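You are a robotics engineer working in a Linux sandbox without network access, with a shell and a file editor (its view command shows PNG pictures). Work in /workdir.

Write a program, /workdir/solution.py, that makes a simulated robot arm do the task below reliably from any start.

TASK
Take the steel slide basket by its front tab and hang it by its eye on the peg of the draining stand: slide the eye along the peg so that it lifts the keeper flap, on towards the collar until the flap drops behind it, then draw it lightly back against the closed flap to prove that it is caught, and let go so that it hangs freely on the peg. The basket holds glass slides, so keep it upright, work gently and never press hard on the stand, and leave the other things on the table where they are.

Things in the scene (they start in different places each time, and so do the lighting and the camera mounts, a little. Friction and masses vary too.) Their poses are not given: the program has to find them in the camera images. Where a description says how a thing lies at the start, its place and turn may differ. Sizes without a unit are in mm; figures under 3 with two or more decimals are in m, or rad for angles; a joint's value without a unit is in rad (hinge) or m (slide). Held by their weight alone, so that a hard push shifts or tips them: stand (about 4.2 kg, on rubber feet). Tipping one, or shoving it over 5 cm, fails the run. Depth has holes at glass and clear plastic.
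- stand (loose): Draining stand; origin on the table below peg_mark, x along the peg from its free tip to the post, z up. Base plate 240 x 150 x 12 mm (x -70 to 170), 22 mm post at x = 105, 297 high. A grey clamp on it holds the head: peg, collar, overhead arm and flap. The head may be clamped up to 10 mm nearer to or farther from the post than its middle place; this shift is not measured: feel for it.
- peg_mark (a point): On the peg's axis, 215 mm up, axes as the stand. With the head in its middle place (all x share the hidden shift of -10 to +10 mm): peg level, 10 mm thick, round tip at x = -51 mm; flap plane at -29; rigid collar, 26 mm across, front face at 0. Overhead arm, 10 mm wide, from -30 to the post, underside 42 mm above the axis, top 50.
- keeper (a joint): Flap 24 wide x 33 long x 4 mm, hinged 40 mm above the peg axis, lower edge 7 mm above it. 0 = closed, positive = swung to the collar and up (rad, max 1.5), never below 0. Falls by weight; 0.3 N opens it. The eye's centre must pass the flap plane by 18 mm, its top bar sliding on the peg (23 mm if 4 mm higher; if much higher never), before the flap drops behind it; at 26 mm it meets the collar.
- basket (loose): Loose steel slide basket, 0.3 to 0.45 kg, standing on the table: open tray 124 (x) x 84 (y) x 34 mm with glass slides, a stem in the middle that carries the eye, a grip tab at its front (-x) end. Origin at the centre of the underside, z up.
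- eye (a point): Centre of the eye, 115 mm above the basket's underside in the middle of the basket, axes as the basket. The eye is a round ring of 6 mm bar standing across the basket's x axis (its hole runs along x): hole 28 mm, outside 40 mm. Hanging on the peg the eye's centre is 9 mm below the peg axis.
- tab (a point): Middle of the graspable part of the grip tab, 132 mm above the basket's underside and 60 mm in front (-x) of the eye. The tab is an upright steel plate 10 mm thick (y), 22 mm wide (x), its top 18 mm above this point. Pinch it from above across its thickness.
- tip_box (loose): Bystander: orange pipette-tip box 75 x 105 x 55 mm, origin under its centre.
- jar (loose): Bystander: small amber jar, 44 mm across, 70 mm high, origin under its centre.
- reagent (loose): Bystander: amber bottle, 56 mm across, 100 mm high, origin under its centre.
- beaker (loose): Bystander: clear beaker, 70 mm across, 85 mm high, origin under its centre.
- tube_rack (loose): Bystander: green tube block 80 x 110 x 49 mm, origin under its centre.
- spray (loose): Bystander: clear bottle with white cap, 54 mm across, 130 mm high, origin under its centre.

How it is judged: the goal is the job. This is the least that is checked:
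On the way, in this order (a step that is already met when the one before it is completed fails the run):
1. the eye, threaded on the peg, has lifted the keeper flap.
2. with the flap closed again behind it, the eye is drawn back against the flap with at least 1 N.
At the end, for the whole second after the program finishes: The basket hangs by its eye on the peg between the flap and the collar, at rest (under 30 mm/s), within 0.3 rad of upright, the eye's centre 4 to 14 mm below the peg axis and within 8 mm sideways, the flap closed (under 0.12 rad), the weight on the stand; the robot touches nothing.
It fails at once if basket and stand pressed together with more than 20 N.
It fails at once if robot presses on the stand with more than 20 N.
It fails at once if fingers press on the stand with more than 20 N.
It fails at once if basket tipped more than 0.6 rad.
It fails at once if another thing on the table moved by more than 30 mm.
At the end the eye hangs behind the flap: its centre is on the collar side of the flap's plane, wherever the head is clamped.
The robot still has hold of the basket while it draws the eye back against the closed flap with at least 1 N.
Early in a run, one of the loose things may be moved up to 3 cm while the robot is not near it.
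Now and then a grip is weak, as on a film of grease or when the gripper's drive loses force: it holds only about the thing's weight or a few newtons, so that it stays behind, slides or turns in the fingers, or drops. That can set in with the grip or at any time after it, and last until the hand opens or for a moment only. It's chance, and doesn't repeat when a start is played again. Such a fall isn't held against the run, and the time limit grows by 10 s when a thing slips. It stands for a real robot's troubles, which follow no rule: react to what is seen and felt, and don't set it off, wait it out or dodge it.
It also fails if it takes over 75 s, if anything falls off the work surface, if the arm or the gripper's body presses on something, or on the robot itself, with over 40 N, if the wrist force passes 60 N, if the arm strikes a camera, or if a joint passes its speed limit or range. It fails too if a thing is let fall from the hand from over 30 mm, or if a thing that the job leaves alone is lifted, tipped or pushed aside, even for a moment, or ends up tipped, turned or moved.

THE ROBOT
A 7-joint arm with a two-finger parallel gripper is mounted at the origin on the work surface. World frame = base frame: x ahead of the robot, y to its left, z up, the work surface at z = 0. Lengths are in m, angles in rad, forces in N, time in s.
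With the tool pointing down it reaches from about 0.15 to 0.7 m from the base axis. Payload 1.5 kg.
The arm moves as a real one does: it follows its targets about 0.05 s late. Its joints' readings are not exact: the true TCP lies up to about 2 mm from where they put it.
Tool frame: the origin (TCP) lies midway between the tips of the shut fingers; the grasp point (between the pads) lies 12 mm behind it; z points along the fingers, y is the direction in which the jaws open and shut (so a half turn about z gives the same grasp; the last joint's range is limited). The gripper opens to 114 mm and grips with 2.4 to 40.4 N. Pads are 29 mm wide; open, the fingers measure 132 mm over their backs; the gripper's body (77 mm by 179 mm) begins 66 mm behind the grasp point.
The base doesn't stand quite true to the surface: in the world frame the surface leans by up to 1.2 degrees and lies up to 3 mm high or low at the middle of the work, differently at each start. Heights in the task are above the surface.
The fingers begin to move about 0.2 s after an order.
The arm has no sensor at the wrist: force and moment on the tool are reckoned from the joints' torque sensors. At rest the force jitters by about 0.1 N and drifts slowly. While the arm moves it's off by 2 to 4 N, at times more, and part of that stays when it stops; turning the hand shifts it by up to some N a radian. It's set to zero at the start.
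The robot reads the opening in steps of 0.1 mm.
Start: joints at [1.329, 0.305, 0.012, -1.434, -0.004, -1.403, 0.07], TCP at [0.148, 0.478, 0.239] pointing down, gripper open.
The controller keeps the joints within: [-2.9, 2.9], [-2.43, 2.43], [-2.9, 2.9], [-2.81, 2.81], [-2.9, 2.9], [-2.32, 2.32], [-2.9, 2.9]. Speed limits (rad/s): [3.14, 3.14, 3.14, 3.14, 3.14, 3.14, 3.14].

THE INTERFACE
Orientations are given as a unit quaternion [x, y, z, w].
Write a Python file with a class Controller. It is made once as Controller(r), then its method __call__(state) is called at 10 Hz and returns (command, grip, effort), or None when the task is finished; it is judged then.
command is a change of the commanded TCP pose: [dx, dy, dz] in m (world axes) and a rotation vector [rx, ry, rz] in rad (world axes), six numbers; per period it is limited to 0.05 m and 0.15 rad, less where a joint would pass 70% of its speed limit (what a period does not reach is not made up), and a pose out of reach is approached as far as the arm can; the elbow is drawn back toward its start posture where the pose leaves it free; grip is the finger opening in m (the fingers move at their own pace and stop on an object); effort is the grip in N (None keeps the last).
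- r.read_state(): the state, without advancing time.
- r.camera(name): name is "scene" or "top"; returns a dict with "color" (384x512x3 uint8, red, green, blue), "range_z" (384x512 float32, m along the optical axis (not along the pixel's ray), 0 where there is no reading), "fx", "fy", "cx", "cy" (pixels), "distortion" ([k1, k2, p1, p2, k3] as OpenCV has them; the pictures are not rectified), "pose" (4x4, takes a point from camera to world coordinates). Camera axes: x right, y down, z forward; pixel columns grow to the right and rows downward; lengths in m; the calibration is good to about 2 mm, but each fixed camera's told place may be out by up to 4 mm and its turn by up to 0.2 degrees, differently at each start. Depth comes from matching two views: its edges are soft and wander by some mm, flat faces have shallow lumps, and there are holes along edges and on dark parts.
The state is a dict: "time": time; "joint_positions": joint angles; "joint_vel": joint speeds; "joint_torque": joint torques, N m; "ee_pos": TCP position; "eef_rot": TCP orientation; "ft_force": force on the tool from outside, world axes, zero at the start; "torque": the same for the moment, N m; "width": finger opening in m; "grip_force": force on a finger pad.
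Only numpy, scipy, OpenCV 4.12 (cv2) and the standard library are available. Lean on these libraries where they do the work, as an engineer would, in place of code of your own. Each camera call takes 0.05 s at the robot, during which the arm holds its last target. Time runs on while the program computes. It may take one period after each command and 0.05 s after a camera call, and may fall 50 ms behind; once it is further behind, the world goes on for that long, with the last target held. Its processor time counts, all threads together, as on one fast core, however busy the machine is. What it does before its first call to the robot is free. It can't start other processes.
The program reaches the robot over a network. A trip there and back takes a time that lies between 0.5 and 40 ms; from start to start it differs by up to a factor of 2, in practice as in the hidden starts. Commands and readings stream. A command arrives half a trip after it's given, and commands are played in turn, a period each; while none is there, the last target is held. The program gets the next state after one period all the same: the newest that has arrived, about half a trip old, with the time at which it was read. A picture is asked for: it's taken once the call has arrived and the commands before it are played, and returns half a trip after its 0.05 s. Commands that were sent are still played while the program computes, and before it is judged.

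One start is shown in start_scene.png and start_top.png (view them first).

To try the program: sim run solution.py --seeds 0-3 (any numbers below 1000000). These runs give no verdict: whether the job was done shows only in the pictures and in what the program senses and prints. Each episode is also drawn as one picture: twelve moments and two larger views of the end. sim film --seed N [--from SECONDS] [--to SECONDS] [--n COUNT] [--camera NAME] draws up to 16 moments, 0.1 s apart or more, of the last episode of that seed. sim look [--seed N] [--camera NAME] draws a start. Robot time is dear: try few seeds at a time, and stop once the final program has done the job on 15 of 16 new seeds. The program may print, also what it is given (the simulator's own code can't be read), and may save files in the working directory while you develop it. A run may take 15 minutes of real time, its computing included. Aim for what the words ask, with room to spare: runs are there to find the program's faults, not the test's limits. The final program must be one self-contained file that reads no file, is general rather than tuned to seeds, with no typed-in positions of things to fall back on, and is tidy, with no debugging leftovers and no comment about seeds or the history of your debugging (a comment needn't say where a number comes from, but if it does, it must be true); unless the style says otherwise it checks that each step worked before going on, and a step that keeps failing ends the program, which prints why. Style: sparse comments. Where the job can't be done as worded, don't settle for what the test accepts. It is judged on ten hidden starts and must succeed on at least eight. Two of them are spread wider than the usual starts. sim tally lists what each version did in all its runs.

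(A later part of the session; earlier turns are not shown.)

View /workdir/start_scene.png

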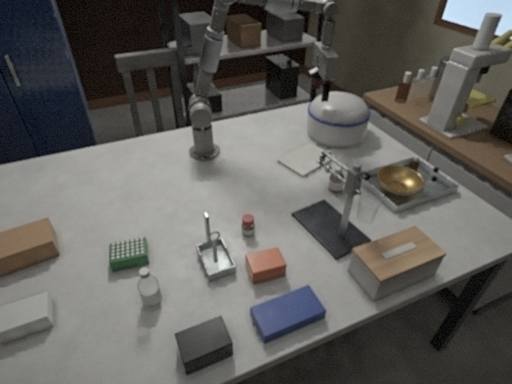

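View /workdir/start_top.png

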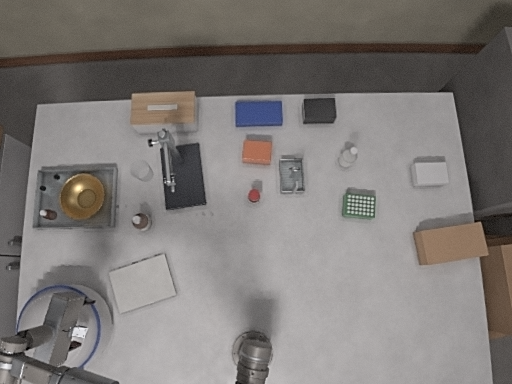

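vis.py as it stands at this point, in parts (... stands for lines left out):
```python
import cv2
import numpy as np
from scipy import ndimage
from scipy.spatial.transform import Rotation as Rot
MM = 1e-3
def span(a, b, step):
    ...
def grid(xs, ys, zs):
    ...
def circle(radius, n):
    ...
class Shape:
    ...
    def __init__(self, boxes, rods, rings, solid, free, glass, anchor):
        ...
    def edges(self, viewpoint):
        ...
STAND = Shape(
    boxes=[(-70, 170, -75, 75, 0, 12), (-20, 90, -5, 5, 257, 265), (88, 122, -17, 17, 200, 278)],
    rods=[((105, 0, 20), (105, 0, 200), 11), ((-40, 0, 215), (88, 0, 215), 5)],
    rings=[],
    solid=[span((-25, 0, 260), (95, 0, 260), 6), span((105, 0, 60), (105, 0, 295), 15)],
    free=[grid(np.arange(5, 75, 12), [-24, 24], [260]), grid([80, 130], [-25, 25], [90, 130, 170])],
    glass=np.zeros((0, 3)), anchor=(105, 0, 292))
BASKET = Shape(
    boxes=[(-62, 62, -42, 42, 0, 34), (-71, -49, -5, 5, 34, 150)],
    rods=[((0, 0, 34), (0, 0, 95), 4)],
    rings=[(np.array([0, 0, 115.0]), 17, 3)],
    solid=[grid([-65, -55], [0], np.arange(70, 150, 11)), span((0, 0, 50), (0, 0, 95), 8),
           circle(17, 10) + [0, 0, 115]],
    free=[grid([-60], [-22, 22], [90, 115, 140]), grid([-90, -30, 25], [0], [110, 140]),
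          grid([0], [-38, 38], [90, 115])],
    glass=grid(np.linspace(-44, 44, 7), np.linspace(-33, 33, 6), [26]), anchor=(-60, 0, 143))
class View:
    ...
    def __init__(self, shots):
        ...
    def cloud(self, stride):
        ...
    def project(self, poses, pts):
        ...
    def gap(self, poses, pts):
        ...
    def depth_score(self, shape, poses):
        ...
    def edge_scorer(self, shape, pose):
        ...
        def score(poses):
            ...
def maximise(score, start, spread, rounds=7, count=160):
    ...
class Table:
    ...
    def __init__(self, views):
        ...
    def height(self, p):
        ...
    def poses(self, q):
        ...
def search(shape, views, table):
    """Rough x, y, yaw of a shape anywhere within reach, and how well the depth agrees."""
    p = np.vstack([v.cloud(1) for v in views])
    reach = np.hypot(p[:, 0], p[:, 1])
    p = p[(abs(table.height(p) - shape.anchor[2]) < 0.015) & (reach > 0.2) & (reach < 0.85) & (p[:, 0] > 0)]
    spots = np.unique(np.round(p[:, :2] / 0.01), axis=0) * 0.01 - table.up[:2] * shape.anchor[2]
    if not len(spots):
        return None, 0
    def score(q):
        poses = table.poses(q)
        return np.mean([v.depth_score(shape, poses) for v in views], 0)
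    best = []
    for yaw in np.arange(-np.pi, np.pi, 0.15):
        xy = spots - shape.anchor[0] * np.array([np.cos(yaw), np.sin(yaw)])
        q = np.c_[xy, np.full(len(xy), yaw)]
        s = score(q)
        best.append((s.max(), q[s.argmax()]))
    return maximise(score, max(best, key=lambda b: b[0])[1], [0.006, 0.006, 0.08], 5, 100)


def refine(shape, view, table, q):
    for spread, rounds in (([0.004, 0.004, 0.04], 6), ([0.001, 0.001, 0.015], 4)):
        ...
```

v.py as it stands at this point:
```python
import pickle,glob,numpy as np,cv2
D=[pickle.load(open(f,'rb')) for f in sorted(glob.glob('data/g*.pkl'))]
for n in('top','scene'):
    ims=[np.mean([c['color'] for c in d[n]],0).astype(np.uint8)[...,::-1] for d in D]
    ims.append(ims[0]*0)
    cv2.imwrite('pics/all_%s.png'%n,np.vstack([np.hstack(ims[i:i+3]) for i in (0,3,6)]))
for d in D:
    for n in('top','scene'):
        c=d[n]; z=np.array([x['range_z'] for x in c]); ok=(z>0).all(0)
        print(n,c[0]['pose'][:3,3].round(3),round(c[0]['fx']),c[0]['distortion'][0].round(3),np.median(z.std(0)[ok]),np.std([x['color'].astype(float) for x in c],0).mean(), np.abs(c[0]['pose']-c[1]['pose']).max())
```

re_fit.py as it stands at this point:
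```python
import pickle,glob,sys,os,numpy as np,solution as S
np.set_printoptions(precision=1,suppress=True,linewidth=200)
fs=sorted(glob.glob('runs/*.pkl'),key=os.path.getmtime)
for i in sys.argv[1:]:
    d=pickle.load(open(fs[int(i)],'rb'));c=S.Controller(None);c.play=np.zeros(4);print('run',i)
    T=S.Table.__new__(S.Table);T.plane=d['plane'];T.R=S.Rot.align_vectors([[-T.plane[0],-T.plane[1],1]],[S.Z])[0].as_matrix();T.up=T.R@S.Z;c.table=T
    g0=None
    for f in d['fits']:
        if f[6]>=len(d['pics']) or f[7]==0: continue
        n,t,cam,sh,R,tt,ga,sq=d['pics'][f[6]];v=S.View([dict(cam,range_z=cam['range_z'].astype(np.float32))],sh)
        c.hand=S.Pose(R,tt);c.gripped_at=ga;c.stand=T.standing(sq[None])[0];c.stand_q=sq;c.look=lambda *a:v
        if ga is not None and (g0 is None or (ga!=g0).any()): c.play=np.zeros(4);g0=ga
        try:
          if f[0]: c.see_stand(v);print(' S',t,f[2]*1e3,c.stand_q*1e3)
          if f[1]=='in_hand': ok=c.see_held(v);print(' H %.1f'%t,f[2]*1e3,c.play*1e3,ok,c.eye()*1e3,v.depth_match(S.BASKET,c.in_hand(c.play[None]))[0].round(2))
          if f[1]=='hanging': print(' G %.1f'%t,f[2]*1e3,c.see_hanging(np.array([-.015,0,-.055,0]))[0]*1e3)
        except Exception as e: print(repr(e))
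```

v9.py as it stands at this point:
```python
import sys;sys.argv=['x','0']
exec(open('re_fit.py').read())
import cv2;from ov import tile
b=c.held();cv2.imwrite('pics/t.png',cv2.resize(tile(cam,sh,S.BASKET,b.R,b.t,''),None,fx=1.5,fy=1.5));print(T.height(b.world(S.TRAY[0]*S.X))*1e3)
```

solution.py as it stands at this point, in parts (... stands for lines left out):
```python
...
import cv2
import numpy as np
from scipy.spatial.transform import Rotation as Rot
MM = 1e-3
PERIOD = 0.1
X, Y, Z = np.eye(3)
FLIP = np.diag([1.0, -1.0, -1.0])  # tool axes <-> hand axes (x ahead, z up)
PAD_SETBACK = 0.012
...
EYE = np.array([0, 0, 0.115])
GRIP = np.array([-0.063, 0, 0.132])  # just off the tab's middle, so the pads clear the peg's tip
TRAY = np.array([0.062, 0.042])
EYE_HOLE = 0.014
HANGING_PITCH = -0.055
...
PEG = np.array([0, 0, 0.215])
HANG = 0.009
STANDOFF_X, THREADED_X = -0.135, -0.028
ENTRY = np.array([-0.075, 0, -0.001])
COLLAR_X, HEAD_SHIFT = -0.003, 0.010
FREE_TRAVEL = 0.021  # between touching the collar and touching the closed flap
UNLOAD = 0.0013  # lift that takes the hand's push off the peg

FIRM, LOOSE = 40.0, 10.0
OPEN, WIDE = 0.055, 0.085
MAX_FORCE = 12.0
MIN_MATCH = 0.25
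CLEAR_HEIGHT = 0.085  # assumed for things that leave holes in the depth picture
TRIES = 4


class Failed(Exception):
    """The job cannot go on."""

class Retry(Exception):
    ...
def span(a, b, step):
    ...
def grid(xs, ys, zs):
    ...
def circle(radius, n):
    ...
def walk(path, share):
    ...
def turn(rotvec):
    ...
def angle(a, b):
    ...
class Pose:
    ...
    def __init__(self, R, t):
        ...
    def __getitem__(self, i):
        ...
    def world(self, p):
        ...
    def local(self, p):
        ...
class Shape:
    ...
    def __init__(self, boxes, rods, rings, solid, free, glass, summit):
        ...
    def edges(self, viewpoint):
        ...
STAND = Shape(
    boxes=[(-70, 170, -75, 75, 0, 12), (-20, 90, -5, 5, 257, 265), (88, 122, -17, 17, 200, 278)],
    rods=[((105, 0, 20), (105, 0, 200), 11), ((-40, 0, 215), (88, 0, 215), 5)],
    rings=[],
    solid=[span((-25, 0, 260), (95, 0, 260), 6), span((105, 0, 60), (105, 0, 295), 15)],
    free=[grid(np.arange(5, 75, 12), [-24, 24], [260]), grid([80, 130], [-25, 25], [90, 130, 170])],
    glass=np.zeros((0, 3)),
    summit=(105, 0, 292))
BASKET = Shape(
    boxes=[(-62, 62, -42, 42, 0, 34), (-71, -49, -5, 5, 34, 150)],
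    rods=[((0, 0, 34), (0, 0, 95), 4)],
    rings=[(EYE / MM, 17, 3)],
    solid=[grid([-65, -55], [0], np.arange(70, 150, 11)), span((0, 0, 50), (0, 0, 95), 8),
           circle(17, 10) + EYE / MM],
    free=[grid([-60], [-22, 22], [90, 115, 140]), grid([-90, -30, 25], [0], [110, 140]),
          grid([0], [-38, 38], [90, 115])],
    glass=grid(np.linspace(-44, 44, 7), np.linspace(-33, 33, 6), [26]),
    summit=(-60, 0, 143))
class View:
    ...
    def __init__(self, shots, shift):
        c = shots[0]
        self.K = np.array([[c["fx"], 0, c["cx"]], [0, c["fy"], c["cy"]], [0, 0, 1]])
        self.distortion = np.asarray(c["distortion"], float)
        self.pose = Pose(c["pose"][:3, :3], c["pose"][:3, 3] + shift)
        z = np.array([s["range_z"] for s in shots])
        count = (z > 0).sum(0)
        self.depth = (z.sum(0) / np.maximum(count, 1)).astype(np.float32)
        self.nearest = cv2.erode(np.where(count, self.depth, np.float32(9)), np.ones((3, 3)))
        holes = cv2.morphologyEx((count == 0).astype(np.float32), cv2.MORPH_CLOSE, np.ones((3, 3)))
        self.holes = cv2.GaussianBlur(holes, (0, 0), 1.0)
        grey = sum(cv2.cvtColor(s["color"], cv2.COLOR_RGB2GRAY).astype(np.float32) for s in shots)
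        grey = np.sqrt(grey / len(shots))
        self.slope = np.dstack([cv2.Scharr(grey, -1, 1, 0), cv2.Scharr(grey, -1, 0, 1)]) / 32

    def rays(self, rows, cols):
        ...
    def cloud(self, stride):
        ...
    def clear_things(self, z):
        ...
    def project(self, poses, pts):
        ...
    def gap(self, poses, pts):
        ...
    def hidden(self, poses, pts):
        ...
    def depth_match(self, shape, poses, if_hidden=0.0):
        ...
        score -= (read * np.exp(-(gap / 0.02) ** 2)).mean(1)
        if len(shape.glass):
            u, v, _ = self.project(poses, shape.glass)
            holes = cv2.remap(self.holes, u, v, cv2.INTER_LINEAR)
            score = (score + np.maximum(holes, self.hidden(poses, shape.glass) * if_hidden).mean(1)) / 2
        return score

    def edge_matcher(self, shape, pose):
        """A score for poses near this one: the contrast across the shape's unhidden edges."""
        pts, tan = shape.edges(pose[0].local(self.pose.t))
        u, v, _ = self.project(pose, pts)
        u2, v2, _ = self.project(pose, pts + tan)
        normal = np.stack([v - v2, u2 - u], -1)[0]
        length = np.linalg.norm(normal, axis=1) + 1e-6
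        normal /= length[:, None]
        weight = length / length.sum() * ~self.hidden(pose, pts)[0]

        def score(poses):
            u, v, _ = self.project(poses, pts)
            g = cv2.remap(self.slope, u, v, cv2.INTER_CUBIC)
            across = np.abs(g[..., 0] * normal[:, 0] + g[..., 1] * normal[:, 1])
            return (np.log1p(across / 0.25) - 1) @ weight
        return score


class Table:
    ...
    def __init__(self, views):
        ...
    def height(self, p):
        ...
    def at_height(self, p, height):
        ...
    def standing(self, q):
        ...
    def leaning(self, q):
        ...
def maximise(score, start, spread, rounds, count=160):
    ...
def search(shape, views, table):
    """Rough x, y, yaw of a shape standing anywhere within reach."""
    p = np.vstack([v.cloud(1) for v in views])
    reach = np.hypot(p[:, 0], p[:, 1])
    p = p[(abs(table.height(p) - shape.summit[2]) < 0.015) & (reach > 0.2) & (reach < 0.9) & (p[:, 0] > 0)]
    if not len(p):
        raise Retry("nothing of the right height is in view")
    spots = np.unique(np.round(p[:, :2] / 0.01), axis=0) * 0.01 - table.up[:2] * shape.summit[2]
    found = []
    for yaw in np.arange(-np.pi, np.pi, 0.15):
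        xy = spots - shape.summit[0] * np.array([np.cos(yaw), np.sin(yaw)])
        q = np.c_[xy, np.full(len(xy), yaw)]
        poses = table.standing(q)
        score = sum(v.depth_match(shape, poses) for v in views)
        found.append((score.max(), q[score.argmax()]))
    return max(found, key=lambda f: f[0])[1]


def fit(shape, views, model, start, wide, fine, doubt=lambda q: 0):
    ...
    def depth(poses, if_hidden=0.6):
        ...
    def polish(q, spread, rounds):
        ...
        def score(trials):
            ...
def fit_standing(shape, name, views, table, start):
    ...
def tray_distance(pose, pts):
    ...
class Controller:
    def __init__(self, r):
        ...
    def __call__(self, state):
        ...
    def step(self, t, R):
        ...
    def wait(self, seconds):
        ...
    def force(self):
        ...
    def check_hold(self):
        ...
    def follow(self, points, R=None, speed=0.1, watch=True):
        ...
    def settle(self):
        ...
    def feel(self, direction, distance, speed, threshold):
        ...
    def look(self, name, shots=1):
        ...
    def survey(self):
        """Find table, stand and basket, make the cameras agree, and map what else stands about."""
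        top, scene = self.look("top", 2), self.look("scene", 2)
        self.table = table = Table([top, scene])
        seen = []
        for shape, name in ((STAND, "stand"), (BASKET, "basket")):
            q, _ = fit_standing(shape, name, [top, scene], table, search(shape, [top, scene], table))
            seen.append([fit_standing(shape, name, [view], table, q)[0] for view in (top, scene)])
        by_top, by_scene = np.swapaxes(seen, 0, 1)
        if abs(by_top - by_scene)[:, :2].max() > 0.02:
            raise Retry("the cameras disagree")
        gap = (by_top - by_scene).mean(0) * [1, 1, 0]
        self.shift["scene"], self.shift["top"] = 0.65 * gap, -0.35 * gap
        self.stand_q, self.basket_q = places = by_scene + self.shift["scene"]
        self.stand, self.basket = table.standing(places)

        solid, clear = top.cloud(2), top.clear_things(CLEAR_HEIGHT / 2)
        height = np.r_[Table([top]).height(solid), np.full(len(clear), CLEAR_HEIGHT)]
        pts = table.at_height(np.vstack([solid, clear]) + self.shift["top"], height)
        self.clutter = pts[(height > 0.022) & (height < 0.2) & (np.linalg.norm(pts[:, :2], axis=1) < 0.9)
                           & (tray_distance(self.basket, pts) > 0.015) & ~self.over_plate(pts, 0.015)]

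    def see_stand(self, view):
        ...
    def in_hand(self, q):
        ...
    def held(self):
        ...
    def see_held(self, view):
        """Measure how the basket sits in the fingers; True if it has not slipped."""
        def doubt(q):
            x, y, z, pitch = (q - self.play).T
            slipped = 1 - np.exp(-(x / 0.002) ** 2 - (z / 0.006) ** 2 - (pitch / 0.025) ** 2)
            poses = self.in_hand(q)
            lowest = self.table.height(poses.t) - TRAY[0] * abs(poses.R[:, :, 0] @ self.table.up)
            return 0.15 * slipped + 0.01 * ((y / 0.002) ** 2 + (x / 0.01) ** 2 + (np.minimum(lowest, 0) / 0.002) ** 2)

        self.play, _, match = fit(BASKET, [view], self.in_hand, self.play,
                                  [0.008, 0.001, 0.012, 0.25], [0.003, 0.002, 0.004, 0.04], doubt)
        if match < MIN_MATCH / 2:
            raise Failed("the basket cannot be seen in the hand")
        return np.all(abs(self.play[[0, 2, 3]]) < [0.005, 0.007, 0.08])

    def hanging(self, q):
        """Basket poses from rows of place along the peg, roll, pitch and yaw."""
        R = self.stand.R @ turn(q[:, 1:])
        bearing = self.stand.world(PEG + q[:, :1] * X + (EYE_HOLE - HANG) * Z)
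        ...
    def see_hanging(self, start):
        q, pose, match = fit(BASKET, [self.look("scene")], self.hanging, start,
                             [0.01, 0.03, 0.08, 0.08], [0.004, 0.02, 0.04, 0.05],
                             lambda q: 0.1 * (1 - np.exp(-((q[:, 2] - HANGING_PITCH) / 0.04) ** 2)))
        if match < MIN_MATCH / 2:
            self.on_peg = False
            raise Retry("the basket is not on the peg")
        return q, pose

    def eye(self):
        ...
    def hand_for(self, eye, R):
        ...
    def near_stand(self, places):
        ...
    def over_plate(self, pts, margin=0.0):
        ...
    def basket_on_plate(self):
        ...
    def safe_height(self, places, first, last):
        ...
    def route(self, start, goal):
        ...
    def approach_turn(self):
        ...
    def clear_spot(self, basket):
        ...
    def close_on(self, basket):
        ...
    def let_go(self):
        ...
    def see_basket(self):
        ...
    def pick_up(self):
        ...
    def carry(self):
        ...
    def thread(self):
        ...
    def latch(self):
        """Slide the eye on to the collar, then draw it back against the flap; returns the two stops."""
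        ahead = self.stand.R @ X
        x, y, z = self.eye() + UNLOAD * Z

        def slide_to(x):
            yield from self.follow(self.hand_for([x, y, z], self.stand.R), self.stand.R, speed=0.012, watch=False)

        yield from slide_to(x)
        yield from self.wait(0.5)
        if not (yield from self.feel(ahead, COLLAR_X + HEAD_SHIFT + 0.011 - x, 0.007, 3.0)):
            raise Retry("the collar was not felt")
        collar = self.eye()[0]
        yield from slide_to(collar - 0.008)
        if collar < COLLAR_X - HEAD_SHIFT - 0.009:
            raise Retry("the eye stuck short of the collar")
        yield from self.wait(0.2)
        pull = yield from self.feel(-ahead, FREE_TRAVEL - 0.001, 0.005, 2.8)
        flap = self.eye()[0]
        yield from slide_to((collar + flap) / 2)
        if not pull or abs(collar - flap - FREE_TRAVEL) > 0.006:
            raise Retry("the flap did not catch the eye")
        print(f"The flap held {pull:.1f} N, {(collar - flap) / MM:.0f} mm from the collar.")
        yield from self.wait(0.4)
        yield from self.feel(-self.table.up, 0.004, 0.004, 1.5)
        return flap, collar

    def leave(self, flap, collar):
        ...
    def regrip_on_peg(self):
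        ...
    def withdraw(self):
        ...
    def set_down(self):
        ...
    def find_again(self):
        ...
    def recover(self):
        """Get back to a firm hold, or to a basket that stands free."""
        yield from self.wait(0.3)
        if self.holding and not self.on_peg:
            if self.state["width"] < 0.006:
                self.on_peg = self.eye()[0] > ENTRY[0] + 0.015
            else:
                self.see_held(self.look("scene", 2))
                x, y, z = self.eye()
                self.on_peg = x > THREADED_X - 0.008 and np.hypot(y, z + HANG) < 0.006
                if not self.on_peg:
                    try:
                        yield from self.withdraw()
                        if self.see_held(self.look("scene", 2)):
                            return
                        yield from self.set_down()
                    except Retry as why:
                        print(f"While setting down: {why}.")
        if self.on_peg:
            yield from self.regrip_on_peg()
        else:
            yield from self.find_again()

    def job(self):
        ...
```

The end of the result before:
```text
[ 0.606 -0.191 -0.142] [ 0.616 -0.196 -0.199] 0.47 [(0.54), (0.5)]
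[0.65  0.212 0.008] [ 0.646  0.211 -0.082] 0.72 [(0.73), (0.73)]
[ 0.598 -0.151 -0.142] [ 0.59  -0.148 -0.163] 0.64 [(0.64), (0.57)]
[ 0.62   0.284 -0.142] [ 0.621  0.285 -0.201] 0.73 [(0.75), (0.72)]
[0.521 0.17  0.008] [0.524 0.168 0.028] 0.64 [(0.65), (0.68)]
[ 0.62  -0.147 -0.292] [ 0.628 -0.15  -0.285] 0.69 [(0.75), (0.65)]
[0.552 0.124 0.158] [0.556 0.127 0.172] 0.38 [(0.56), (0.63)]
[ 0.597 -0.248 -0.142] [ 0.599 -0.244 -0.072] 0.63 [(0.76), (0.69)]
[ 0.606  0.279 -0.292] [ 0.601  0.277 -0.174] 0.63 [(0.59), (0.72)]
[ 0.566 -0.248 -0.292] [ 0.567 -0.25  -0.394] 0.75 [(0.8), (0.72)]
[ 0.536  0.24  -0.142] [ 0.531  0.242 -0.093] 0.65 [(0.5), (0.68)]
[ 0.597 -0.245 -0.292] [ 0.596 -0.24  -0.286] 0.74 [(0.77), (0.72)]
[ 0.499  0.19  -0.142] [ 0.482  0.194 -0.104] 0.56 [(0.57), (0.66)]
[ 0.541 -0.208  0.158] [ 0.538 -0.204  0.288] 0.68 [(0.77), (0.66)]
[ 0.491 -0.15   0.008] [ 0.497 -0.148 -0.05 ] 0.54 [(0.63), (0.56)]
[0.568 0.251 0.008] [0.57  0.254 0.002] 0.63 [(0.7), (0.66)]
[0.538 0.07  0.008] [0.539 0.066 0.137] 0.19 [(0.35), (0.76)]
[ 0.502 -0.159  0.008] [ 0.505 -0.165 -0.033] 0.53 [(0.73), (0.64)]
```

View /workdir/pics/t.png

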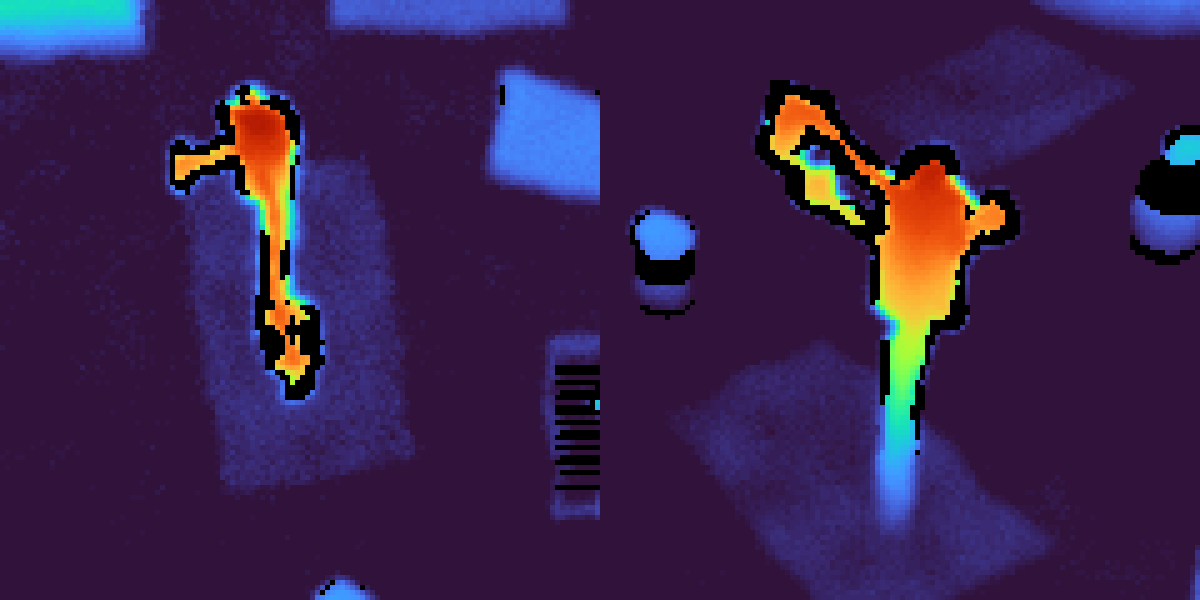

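```bash
cd /workdir; python3 - <<'E'
s=open('solution.py').read()
def rep(a,b):
    global s
    assert s.count(a)==1,(s.count(a),a)
    s=s.replace(a,b)
def between(a,b,new):
    global s
    i=s.index(a);j=s.index(b,i);s=s[:i]+new+s[j:]
between("    def gap(","    def edge_matcher(",'''    def gap(self, depth, poses, pts):
        """How far behind each point a depth picture's reading lies; nan where there is none."""
        u, v, z = self.project(poses, pts)
        d = cv2.remap(depth, u, v, cv2.INTER_NEAREST)
        return np.where(d > 0, d - z, np.nan)

    def hidden(self, poses, pts):
        return self.gap(self.nearest, poses, pts) < -0.065

    def depth_match(self, shape, poses, if_hidden=0.0):
        # Thin parts wander by a pixel, so a neighbouring reading may stand in for one that misses.
        gap = np.fmin(self.gap(self.depth, poses, shape.solid),
                      np.maximum(self.gap(self.nearest, poses, shape.solid), 0.01))
        near = np.exp(-(gap / 0.03) ** 2)
        score = np.nan_to_num(np.where(gap > 0, 1.5 * near - 0.5, near + (1 - near) * if_hidden)).mean(1)
        score -= np.nan_to_num(np.exp(-(self.gap(self.depth, poses, shape.free) / 0.02) ** 2)).mean(1)
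        if len(shape.glass):
            u, v, _ = self.project(poses, shape.glass)
            holes = cv2.remap(self.holes, u, v, cv2.INTER_LINEAR)
            score = (score + np.maximum(holes, self.hidden(poses, shape.glass) * if_hidden).mean(1)) / 2
        return score

''')
rep('''        self.nearest = cv2.erode(np.where(count, self.depth, np.float32(9)), np.ones((3, 3)))
''','''        nearest = cv2.erode(np.where(count, self.depth, np.float32(100)), np.ones((3, 3)))
        self.nearest = nearest * (nearest < 100)
''')
between("    found = []\n","\n\ndef fit(",'''
    def score(q):
        poses = table.standing(q)
        return sum(v.depth_match(shape, poses) for v in views)

    found = []
    for yaw in np.arange(-np.pi, np.pi, 0.15):
        xy = spots - shape.summit[0] * np.array([np.cos(yaw), np.sin(yaw)])
        q = np.c_[xy, np.full(len(xy), yaw)]
        values = score(q)
        found.append((q[values.argmax()], values.max()))
    found.sort(key=lambda f: -f[1])
    return max((maximise(score, q, [0.006, 0.006, 0.08], 4) for q, _ in found[:5]), key=lambda f: f[1])[0]
''')
rep('''            q, _ = fit_standing(shape, name, [top, scene], table, search(shape, [top, scene], table))
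''','''            q = search(shape, [top, scene], table)
''')
rep('''        if match < MIN_MATCH / 2:
            self.on_peg = False''','''        if match < MIN_MATCH * 0.7 or not ENTRY[0] < q[0] < COLLAR_X + 2 * HEAD_SHIFT or abs(q[1:]).max() > 0.6:
            self.on_peg = False''')
rep('''                self.on_peg = self.eye()[0] > ENTRY[0] + 0.015
''','''                x, y, z = self.eye()
                self.on_peg = x > ENTRY[0] + 0.015 and np.hypot(y, z) < 0.025
''')
open('solution.py','w').write(s)
E
cat > v13.py <<'E'
import pickle,glob,os,numpy as np,cv2,time,solution as S
np.set_printoptions(precision=3,suppress=True,linewidth=200)
class R:
    def __init__(s,d): s.d=d;s.i=0
    def camera(s,n): s.i+=1;return s.d[n][s.i%4]
F=S.fit;M=[]
def fit(*a): r=F(*a);M.append(round(float(r[2]),2));return r
S.fit=fit
for f in sorted(glob.glob('data/g*.pkl')):
    d=pickle.load(open(f,'rb'));c=S.Controller(R(d));M.clear();t=time.process_time();c(d['state']);t=time.process_time()-t
    for x in(-.03,0):
        try:c.see_hanging(np.array([x,0,-.055,0]));print('FALSE HANG')
        except S.Retry: pass
    p=c.route(c.basket,c.stand.world(S.STANDOFF_X*S.X))
    print(c.stand_q,c.basket_q,c.shift['scene'],M,c.table.height(p[0]).round(3),round(t,1))
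for fn in sorted(glob.glob('runs/*.pkl')+glob.glob('old/*.pkl'),key=os.path.getmtime):
    d=pickle.load(open(fn,'rb'));o={}
    for f in d['fits']:
        if f[6]>=len(d['pics']) or f[7]==0: continue
        n,t,cam,sh=d['pics'][f[6]][:4];v=S.View([dict(cam,range_z=cam['range_z'].astype(np.float32))],sh)
        o.setdefault('SB'[not f[0]]+f[1],[]).append(v.depth_match(S.STAND if f[0] else S.BASKET,S.Pose(f[4][None],f[5][None]))[0])
    print({k:round(float(min(x)),2) for k,x in o.items()})
E
OMP_NUM_THREADS=1 python3 v13.py; python3 re_fit.py 0 2 | grep -v ' G '
```

```text
FALSE HANG
[ 0.614 -0.195 -0.201] [ 0.647  0.211 -0.096] [0.004 0.001 0.   ] [0.63, 0.57, 0.8, 0.72, 0.17, 0.21] 0.03 2.2
FALSE HANG
[ 0.59  -0.148 -0.164] [ 0.62   0.286 -0.212] [ 0.004 -0.001  0.   ] [0.67, 0.64, 0.79, 0.7, 0.33, 0.33] 0.126 1.9
[0.525 0.168 0.015] [ 0.627 -0.15  -0.271] [-0.    -0.002 -0.   ] [0.66, 0.74, 0.75, 0.68, 0.12, 0.01] 0.086 2.0
[0.559 0.125 0.177] [ 0.601 -0.244 -0.147] [-0.004  0.005  0.   ] [0.62, 0.71, 0.8, 0.69, -0.01, 0.02] 0.03 2.6
FALSE HANG
[ 0.6    0.278 -0.182] [ 0.567 -0.251 -0.388] [-0.    -0.001 -0.   ] [0.61, 0.74, 0.8, 0.76, 0.21, 0.15] 0.153 2.7
[ 0.532  0.243 -0.103] [ 0.597 -0.24  -0.285] [0.001 0.    0.   ] [0.63, 0.71, 0.77, 0.77, 0.1, 0.11] 0.03 2.5
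[ 0.482  0.195 -0.128] [ 0.537 -0.205  0.279] [-0.003 -0.001  0.   ] [0.6, 0.73, 0.79, 0.71, 0.12, 0.12] 0.121 2.6
FALSE HANG
FALSE HANG
[ 0.495 -0.148 -0.048] [ 0.566  0.254 -0.009] [-0.004  0.     0.   ] [0.63, 0.69, 0.7, 0.66, 0.19, 0.23] 0.12 2.3
[0.541 0.061 0.149] [ 0.504 -0.157 -0.013] [ 0.     0.009 -0.   ] [0.54, 0.71, 0.77, 0.67, 0.12, 0.03] 0.122 2.3
{'Sstanding': 0.72, 'Bstanding': 0.7, 'Bin_hand': 0.67}
{'Sstanding': 0.72, 'Bstanding': 0.69, 'Bin_hand': 0.62, 'Bhanging': 0.71}
{'Sstanding': 0.71, 'Bstanding': 0.7, 'Bin_hand': 0.37, 'Bhanging': 0.25}
{'Sstanding': 0.68, 'Bstanding': 0.66, 'Bin_hand': 0.5}
{'Sstanding': 0.76, 'Bstanding': 0.74, 'Bin_hand': 0.65}
{'Sstanding': 0.76, 'Bstanding': 0.72, 'Bin_hand': 0.65, 'Bhanging': 0.7}
{'Sstanding': 0.67, 'Bstanding': 0.76, 'Bin_hand': 0.63, 'Bhanging': 0.77}
{'Sstanding': 0.75, 'Bstanding': 0.74, 'Bin_hand': 0.67, 'Bhanging': 0.74}
{'Sstanding': 0.7, 'Bstanding': 0.73, 'Bin_hand': 0.66, 'Bhanging': 0.75}
{'Sstanding': 0.57, 'Bstanding': 0.63, 'Bin_hand': 0.46, 'Bhanging': 0.4}
{'Sstanding': 0.69, 'Bstanding': 0.69, 'Bin_hand': 0.66, 'Bhanging': 0.71}
{'Bstanding': 0.64, 'Bin_hand': 0.43, 'Sstanding': 0.7, 'Bhanging': 0.4}
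{'Bstanding': 0.19, 'Bin_hand': 0.62, 'Sstanding': 0.68, 'Bhanging': 0.71}
{'Bstanding': 0.52, 'Bin_hand': 0.36, 'Sstanding': 0.67, 'Bhanging': 0.27}
run 0
 H 8.4 [-0.1 -2.6  0.2  1. ] [-0.2 -1.8  0.2  0.6] True [ 34.9 392.9 -74.8] 0.66
 S 8.4167 [ 495.2 -148.1  -45.4] [ 495.3 -147.7  -49. ]
 S 12.7417 [ 495.2 -148.1  -47.7] [ 494.6 -147.4  -50.6]
 H 12.7 [-0.1 -1.7  1.2  2.5] [-0.3 -1.5  1.6  1.6] True [-136.6    1.    24.3] 0.65
 H 15.2 [-0.1 -1.8  1.   1.7] [-0.3 -1.5  1.2 -0.4] True [-75.2   0.2  -0. ] 0.59
 H 19.2 [-0.1 -2.3  0.8  2.2] [-0.4 -2.1  0.9 -2.1] True [-28.3  -0.3  -1. ] 0.45
run 2
 H 8.4 [ 0.   2.3 -0.7 -2.1] [ 0.1  2.1 -0.5 -0.9] True [-40.6 436.1 -75.5] 0.68
 S 8.3583 [ 577.9 -122.3 -163. ] [ 577.9 -122.3 -163.5]
 S 13.0667 [ 577.5 -122.1 -165.9] [ 577.4 -122.  -166.6]
 H 13.1 [-0.1  2.3 -0.7 -4.8] [ 0.1  2.1 -0.6 -2.8] True [-134.6    3.5   35.3] 0.65
 H 15.5 [-0.1  1.9 -1.  -5.3] [ 0.1  2.  -0.7 -3.1] True [-75.   -0.4  -1. ] 0.48
 H 25.1 [ 0.1  0.4 -0.7  2.6] [ 0.1  0.7 -0.6  1.1] True [-163.    -9.   -75.8] 0.63
 S 25.1333 [ 579.2 -123.3 -163.2] [ 578.3 -122.5 -166.9]
 S 26.025 [ 578.6 -122.9 -165.4] [ 578.7 -122.6 -168.4]
 H 26.0 [ 0.1  2.3 -1.2  2.2] [ 0.1  2.  -0.8  2.7] True [-134.4    1.3  -68.3] 0.53
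 H 28.2 [-0.   2.3 -0.5  3. ] [-0.   2.1 -0.6  2.8] True [-75.   -0.3  -0. ] 0.48
 H 32.2 [-0.1  1.6  0.1  1.5] [-0.   2.3  0.   0.2] True [-28.   -0.   -0.1] 0.4
```

```bash
cd /workdir; python3 - <<'E'
s=open('solution.py').read()
def rep(a,b):
    global s
    assert s.count(a)==1,(s.count(a),a)
    s=s.replace(a,b)
rep("    def edge_matcher(",'''    def glass_share(self, shape, pose):
        """The share of the shape's unhidden glass that reads as glass."""
        u, v, _ = self.project(pose, shape.glass)
        holes = cv2.remap(self.holes, u, v, cv2.INTER_LINEAR)[~self.hidden(pose, shape.glass)]
        return holes.sum() / max(len(holes), 4)

    def edge_matcher(''')
rep('''        q, pose, match = fit(BASKET, [self.look("scene")], self.hanging, start,
                             [0.01, 0.03, 0.08, 0.08], [0.004, 0.02, 0.04, 0.05],
                             lambda q: 0.1 * (1 - np.exp(-((q[:, 2] - HANGING_PITCH) / 0.04) ** 2)))
        if match < MIN_MATCH * 0.7 or not ENTRY[0] < q[0] < COLLAR_X + 2 * HEAD_SHIFT or abs(q[1:]).max() > 0.6:
''','''        view = self.look("scene")
        q, pose, _ = fit(BASKET, [view], self.hanging, start, [0.01, 0.03, 0.08, 0.08], [0.004, 0.02, 0.04, 0.05],
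                         lambda q: 0.1 * (1 - np.exp(-((q[:, 2] - HANGING_PITCH) / 0.04) ** 2)))
        plausible = ENTRY[0] < q[0] < COLLAR_X + 2 * HEAD_SHIFT and abs(q[1:]).max() < 0.6
        if not plausible or view.glass_share(BASKET, pose[None]) < 0.45:
''')
open('solution.py','w').write(s)
t=open('v13.py').read()
t=t.replace("M.append(round(float(r[2]),2))","M.append(round(float(a[1][0].glass_share(a[0],r[1][None])),2) if a[0] is S.BASKET else 0)")
t=t.replace("v.depth_match(S.STAND if f[0] else S.BASKET,S.Pose(f[4][None],f[5][None]))[0]","0 if f[0] else v.glass_share(S.BASKET,S.Pose(f[4][None],f[5][None]))")
open('v14.py','w').write(t)
E
OMP_NUM_THREADS=1 python3 v14.py
```

```text
[ 0.614 -0.195 -0.201] [ 0.647  0.211 -0.096] [0.004 0.001 0.   ] [0, 0, 0.82, 0.83, 0.17, 0.24] 0.03 2.8
[ 0.59  -0.148 -0.164] [ 0.62   0.286 -0.212] [ 0.004 -0.001  0.   ] [0, 0, 0.84, 0.8, 0.29, 0.35] 0.126 2.5
[0.525 0.168 0.015] [ 0.627 -0.15  -0.271] [-0.    -0.002 -0.   ] [0, 0, 0.82, 0.85, 0.09, 0.08] 0.086 2.6
[0.559 0.125 0.177] [ 0.601 -0.244 -0.147] [-0.004  0.005  0.   ] [0, 0, 0.84, 0.87, 0.0, 0.03] 0.03 2.7
[ 0.6    0.278 -0.182] [ 0.567 -0.251 -0.388] [-0.    -0.001 -0.   ] [0, 0, 0.84, 0.88, 0.41, 0.2] 0.153 2.7
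[ 0.532  0.243 -0.103] [ 0.597 -0.24  -0.285] [0.001 0.    0.   ] [0, 0, 0.82, 0.9, 0.05, 0.03] 0.03 2.5
[ 0.482  0.195 -0.128] [ 0.537 -0.205  0.279] [-0.003 -0.001  0.   ] [0, 0, 0.86, 0.86, 0.1, 0.06] 0.121 2.4
[ 0.495 -0.148 -0.048] [ 0.566  0.254 -0.009] [-0.004  0.     0.   ] [0, 0, 0.8, 0.79, 0.14, 0.14] 0.12 2.4
[0.541 0.061 0.149] [ 0.504 -0.157 -0.013] [ 0.     0.009 -0.   ] [0, 0, 0.83, 0.85, 0.08, 0.08] 0.122 2.4
{'Sstanding': 0.0, 'Bstanding': 0.89, 'Bin_hand': 0.83}
{'Sstanding': 0.0, 'Bstanding': 0.87, 'Bin_hand': 0.81, 'Bhanging': 0.83}
{'Sstanding': 0.0, 'Bstanding': 0.82, 'Bin_hand': 0.83, 'Bhanging': 0.97}
{'Sstanding': 0.0, 'Bstanding': 0.8, 'Bin_hand': 0.68}
{'Sstanding': 0.0, 'Bstanding': 0.87, 'Bin_hand': 0.83}
{'Sstanding': 0.0, 'Bstanding': 0.87, 'Bin_hand': 0.82, 'Bhanging': 0.85}
{'Sstanding': 0.0, 'Bstanding': 0.9, 'Bin_hand': 0.8, 'Bhanging': 0.83}
{'Sstanding': 0.0, 'Bstanding': 0.88, 'Bin_hand': 0.83, 'Bhanging': 0.79}
{'Sstanding': 0.0, 'Bstanding': 0.89, 'Bin_hand': 0.81, 'Bhanging': 0.81}
{'Sstanding': 0.0, 'Bstanding': 0.8, 'Bin_hand': 0.82, 'Bhanging': 0.94}
{'Sstanding': 0.0, 'Bstanding': 0.89, 'Bin_hand': 0.82, 'Bhanging': 0.77}
{'Bstanding': 0.79, 'Bin_hand': 0.81, 'Sstanding': 0.0, 'Bhanging': 0.94}
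{'Bstanding': 0.04, 'Bin_hand': 0.82, 'Sstanding': 0.0, 'Bhanging': 0.79}
{'Bstanding': 0.81, 'Bin_hand': 0.83, 'Sstanding': 0.0, 'Bhanging': 0.97}
```

```bash
cd /workdir; python3 - <<'E'
s=open('solution.py').read()
def rep(a,b):
    global s
    assert s.count(a)==1,(s.count(a),a)
    s=s.replace(a,b)
rep("pose[None]) < 0.45","pose[None]) < MIN_GLASS")
rep("MIN_MATCH = 0.25\n","MIN_MATCH, MIN_GLASS = 0.25, 0.58\n")
rep('''        self.play, _, match = fit(BASKET, [view], self.in_hand, self.play,
                                  [0.008, 0.001, 0.012, 0.25], [0.003, 0.002, 0.004, 0.04], doubt)
        if match < MIN_MATCH / 2:
            raise Failed("the basket cannot be seen in the hand")
''','''        q, _, match = fit(BASKET, [view], self.in_hand, self.play,
                          [0.008, 0.001, 0.012, 0.25], [0.003, 0.002, 0.004, 0.04], doubt)
        if match < MIN_MATCH / 2:
            raise Retry("the basket cannot be seen in the hand")
        self.play = q
''')
open('solution.py','w').write(s)
E
sim run solution.py --seeds 103; sim run solution.py --seeds 200-205
```

```text
seed 103: ran (36.55 s, 0.66 s of it while the program computed)
  peaks (forces smoothed over 0.04 s; joint_speed as a share of its limit): {'wrist_N': 9.79, 'joint_speed': 0.38}
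  printed:
    The flap held 4.9 N, 21 mm from the collar.
    Done: the basket hangs on the peg behind the flap.
seed 103 drawn, picture: /workdir/pics/film_32_103.png
1 run
seed 200: ran (37.38 s, 0.66 s of it while the program computed)
  peaks (forces smoothed over 0.04 s; joint_speed as a share of its limit): {'wrist_N': 9.95, 'joint_speed': 0.24}
  printed:
    The flap held 5.1 N, 21 mm from the collar.
    Done: the basket hangs on the peg behind the flap.
seed 201: ran (37.25 s, 0.82 s of it while the program computed)
  peaks (forces smoothed over 0.04 s; joint_speed as a share of its limit): {'wrist_N': 9.92, 'joint_speed': 0.31}
  printed:
    The flap held 6.1 N, 21 mm from the collar.
    Done: the basket hangs on the peg behind the flap.
seed 202: ran (39.71 s, 0.78 s of it while the program computed)
  peaks (forces smoothed over 0.04 s; joint_speed as a share of its limit): {'wrist_N': 9.78, 'joint_speed': 0.31}
  printed:
    The flap held 5.4 N, 21 mm from the collar.
    Done: the basket hangs on the peg behind the flap.
seed 203: ran (38.94 s, 0.62 s of it while the program computed)
  peaks (forces smoothed over 0.04 s; joint_speed as a share of its limit): {'wrist_N': 10.77, 'joint_speed': 0.31}
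  printed:
    The flap held 5.5 N, 21 mm from the collar.
    Done: the basket hangs on the peg behind the flap.
seed 204: ran (37.43 s, 0.66 s of it while the program computed)
  peaks (forces smoothed over 0.04 s; joint_speed as a share of its limit): {'wrist_N': 10.39, 'joint_speed': 0.31}
  printed:
    The flap held 6.1 N, 21 mm from the collar.
    Done: the basket hangs on the peg behind the flap.
seed 205: ran (37.6 s, 0.78 s of it while the program computed)
  peaks (forces smoothed over 0.04 s; joint_speed as a share of its limit): {'wrist_N': 9.62, 'joint_speed': 0.35}
  printed:
    The flap held 4.6 N, 21 mm from the collar.
    Done: the basket hangs on the peg behind the flap.
seed 200 drawn, picture: /workdir/pics/film_38_200.png
seed 201 drawn, picture: /workdir/pics/film_38_201.png
seed 202 drawn, picture: /workdir/pics/film_38_202.png
seed 203 drawn, picture: /workdir/pics/film_38_203.png
seed 204 drawn, picture: /workdir/pics/film_38_204.png
seed 205 drawn, picture: /workdir/pics/film_38_205.png
6 run
```

```bash
cd /workdir; sim run solution.py --seeds 206-210 | grep -v drawn; sim run solution.py --seeds 211-215 | grep -v drawn; sim tally | tail -2
python3 - <<'E'
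import cv2,glob,numpy as np
ims=[]
for s in range(200,216):
    im=cv2.imread(glob.glob('pics/film_*_%d.png'%s)[0])[675+130:675+370,600+170:600+430]
    im=cv2.convertScaleAbs(cv2.resize(im,None,fx=1.5,fy=1.5,interpolation=cv2.INTER_CUBIC),alpha=1.25);cv2.putText(im,str(s),(5,20),0,.7,(0,0,255),2);ims.append(im)
cv2.imwrite('pics/t.png',np.vstack([np.hstack(ims[i:i+4]) for i in(0,4,8,12)]))
E
```

View /workdir/pics/t.png

```text
seed 206: ran (35.58 s, 0.67 s of it while the program computed)
  peaks (forces smoothed over 0.04 s; joint_speed as a share of its limit): {'wrist_N': 9.22, 'joint_speed': 0.27}
  printed:
    The flap held 5.6 N, 21 mm from the collar.
    Done: the basket hangs on the peg behind the flap.
seed 207: ran (39.13 s, 0.66 s of it while the program computed)
  peaks (forces smoothed over 0.04 s; joint_speed as a share of its limit): {'wrist_N': 8.82, 'joint_speed': 0.27}
  printed:
    The flap held 4.7 N, 21 mm from the collar.
    Done: the basket hangs on the peg behind the flap.
seed 208: ran (37.69 s, 0.63 s of it while the program computed)
  peaks (forces smoothed over 0.04 s; joint_speed as a share of its limit): {'wrist_N': 9.04, 'joint_speed': 0.25}
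  printed:
    The flap held 4.8 N, 21 mm from the collar.
    Done: the basket hangs on the peg behind the flap.
seed 209: ran (38.8 s, 0.81 s of it while the program computed)
  peaks (forces smoothed over 0.04 s; joint_speed as a share of its limit): {'wrist_N': 9.47, 'joint_speed': 0.29}
  printed:
    The flap held 5.3 N, 21 mm from the collar.
    Done: the basket hangs on the peg behind the flap.
seed 210: ran (38.33 s, 0.69 s of it while the program computed)
  peaks (forces smoothed over 0.04 s; joint_speed as a share of its limit): {'wrist_N': 8.74, 'joint_speed': 0.41}
  printed:
    The flap held 5.7 N, 21 mm from the collar.
    Done: the basket hangs on the peg behind the flap.
5 run
seed 211: ran (39.29 s, 0.8 s of it while the program computed)
  peaks (forces smoothed over 0.04 s; joint_speed as a share of its limit): {'wrist_N': 9.78, 'joint_speed': 0.27}
  printed:
    The flap held 6.2 N, 21 mm from the collar.
    Done: the basket hangs on the peg behind the flap.
seed 212: ran (39.03 s, 0.74 s of it while the program computed)
  peaks (forces smoothed over 0.04 s; joint_speed as a share of its limit): {'wrist_N': 8.73, 'joint_speed': 0.32}
  printed:
    The flap held 5.7 N, 21 mm from the collar.
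    Done: the basket hangs on the peg behind the flap.
seed 213: ran (37.46 s, 0.67 s of it while the program computed)
  peaks (forces smoothed over 0.04 s; joint_speed as a share of its limit): {'wrist_N': 9.57, 'joint_speed': 0.24}
  printed:
    The flap held 5.5 N, 21 mm from the collar.
    Done: the basket hangs on the peg behind the flap.
seed 214: ran (38.49 s, 0.78 s of it while the program computed)
  peaks (forces smoothed over 0.04 s; joint_speed as a share of its limit): {'wrist_N': 10.47, 'joint_speed': 0.34}
  printed:
    The flap held 6.2 N, 21 mm from the collar.
    Done: the basket hangs on the peg behind the flap.
seed 215: ran (37.72 s, 0.55 s of it while the program computed)
  peaks (forces smoothed over 0.04 s; joint_speed as a share of its limit): {'wrist_N': 9.89, 'joint_speed': 0.29}
  printed:
    The flap held 6.8 N, 21 mm from the collar.
    Done: the basket hangs on the peg behind the flap.
5 run
version 9, solution.py: 6 runs, on seeds 100-105; peak wrist force 17 N, highest fall 3 mm, largest shift of a thing to be left alone 0 mm
version 10, solution.py as it stands: 17 runs, on seeds 103,200-215; peak wrist force 11 N, highest fall 0 mm, largest shift of a thing to be left alone 0 mm
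```

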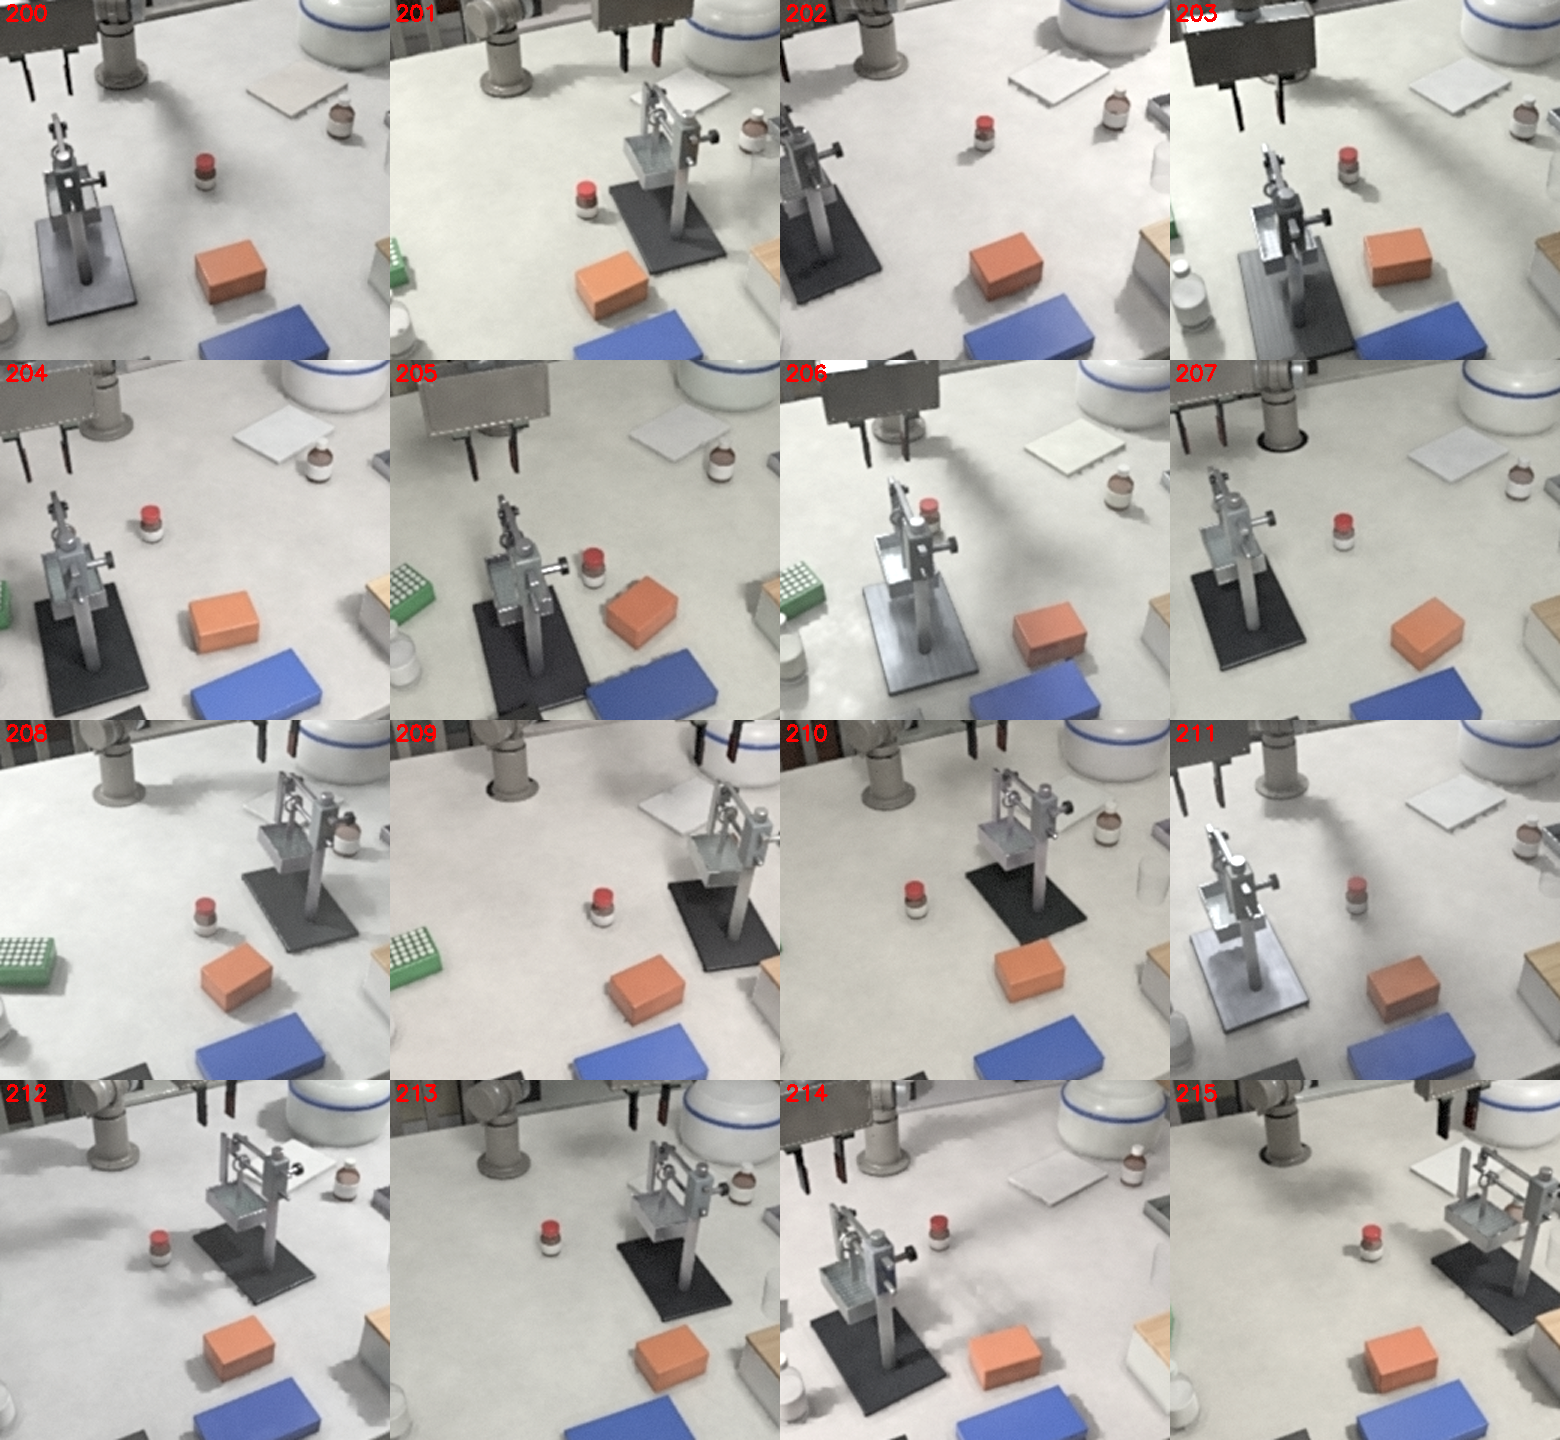

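```bash
cd /workdir; grep -nE "import|open\(|seed|print\(|#" solution.py; wc -l solution.py; python3 - <<'E'
import re
s=open('/workdir/solution.py').read()
print([n for n in set(re.findall(r'def (\w+)',s))|set(re.findall(r'\b[A-Z][A-Z_]{2,}\b',s)) if len(re.findall(r'\b'+n+r'\b',s))<2])
E
sim tally | tail -1
```

```text
2:import cv2
3:import numpy as np
4:from scipy.spatial.transform import Rotation as Rot
9:FLIP = np.diag([1.0, -1.0, -1.0])  # tool axes <-> hand axes (x ahead, z up)
12:# Basket frame
14:GRIP = np.array([-0.063, 0, 0.132])  # just off the tab's middle, so the pads clear the peg's tip
19:# Stand frame; x values are those of the eye's centre
25:FREE_TRAVEL = 0.021  # between touching the collar and touching the closed flap
26:UNLOAD = 0.0013  # lift that takes the hand's push off the peg
32:CLEAR_HEIGHT = 0.085  # assumed for things that leave holes in the depth picture
211:        # Thin parts wander by a pixel, so a neighbouring reading may stand in for one that misses.
370:            print("Done: the basket hangs on the peg behind the flap.")
373:            print(f"Stopped: {why}.")
377:    # Motion; poses are those of the grasp point, in hand axes
437:    # Seeing
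515:    # Routes
534:        # Near misses count, as a thing may have been moved since it was mapped.
580:    # The job
687:        print(f"The flap held {pull:.1f} N, {(collar - flap) / MM:.0f} mm from the collar.")
741:        # A loose grip lets the tab turn in the fingers while the tray rocks down about its low edge.
785:                        print(f"While setting down: {why}.")
814:                print(f"Attempt {attempt + 1}: {why}.")
819 solution.py
['__getitem__', 'INTER_NEAREST', 'MORPH_CLOSE', 'INTER_CUBIC', '__call__', 'MORPH_OPEN']
version 10, solution.py as it stands: 17 runs, on seeds 103,200-215; peak wrist force 11 N, highest fall 0 mm, largest shift of a thing to be left alone 0 mm
```

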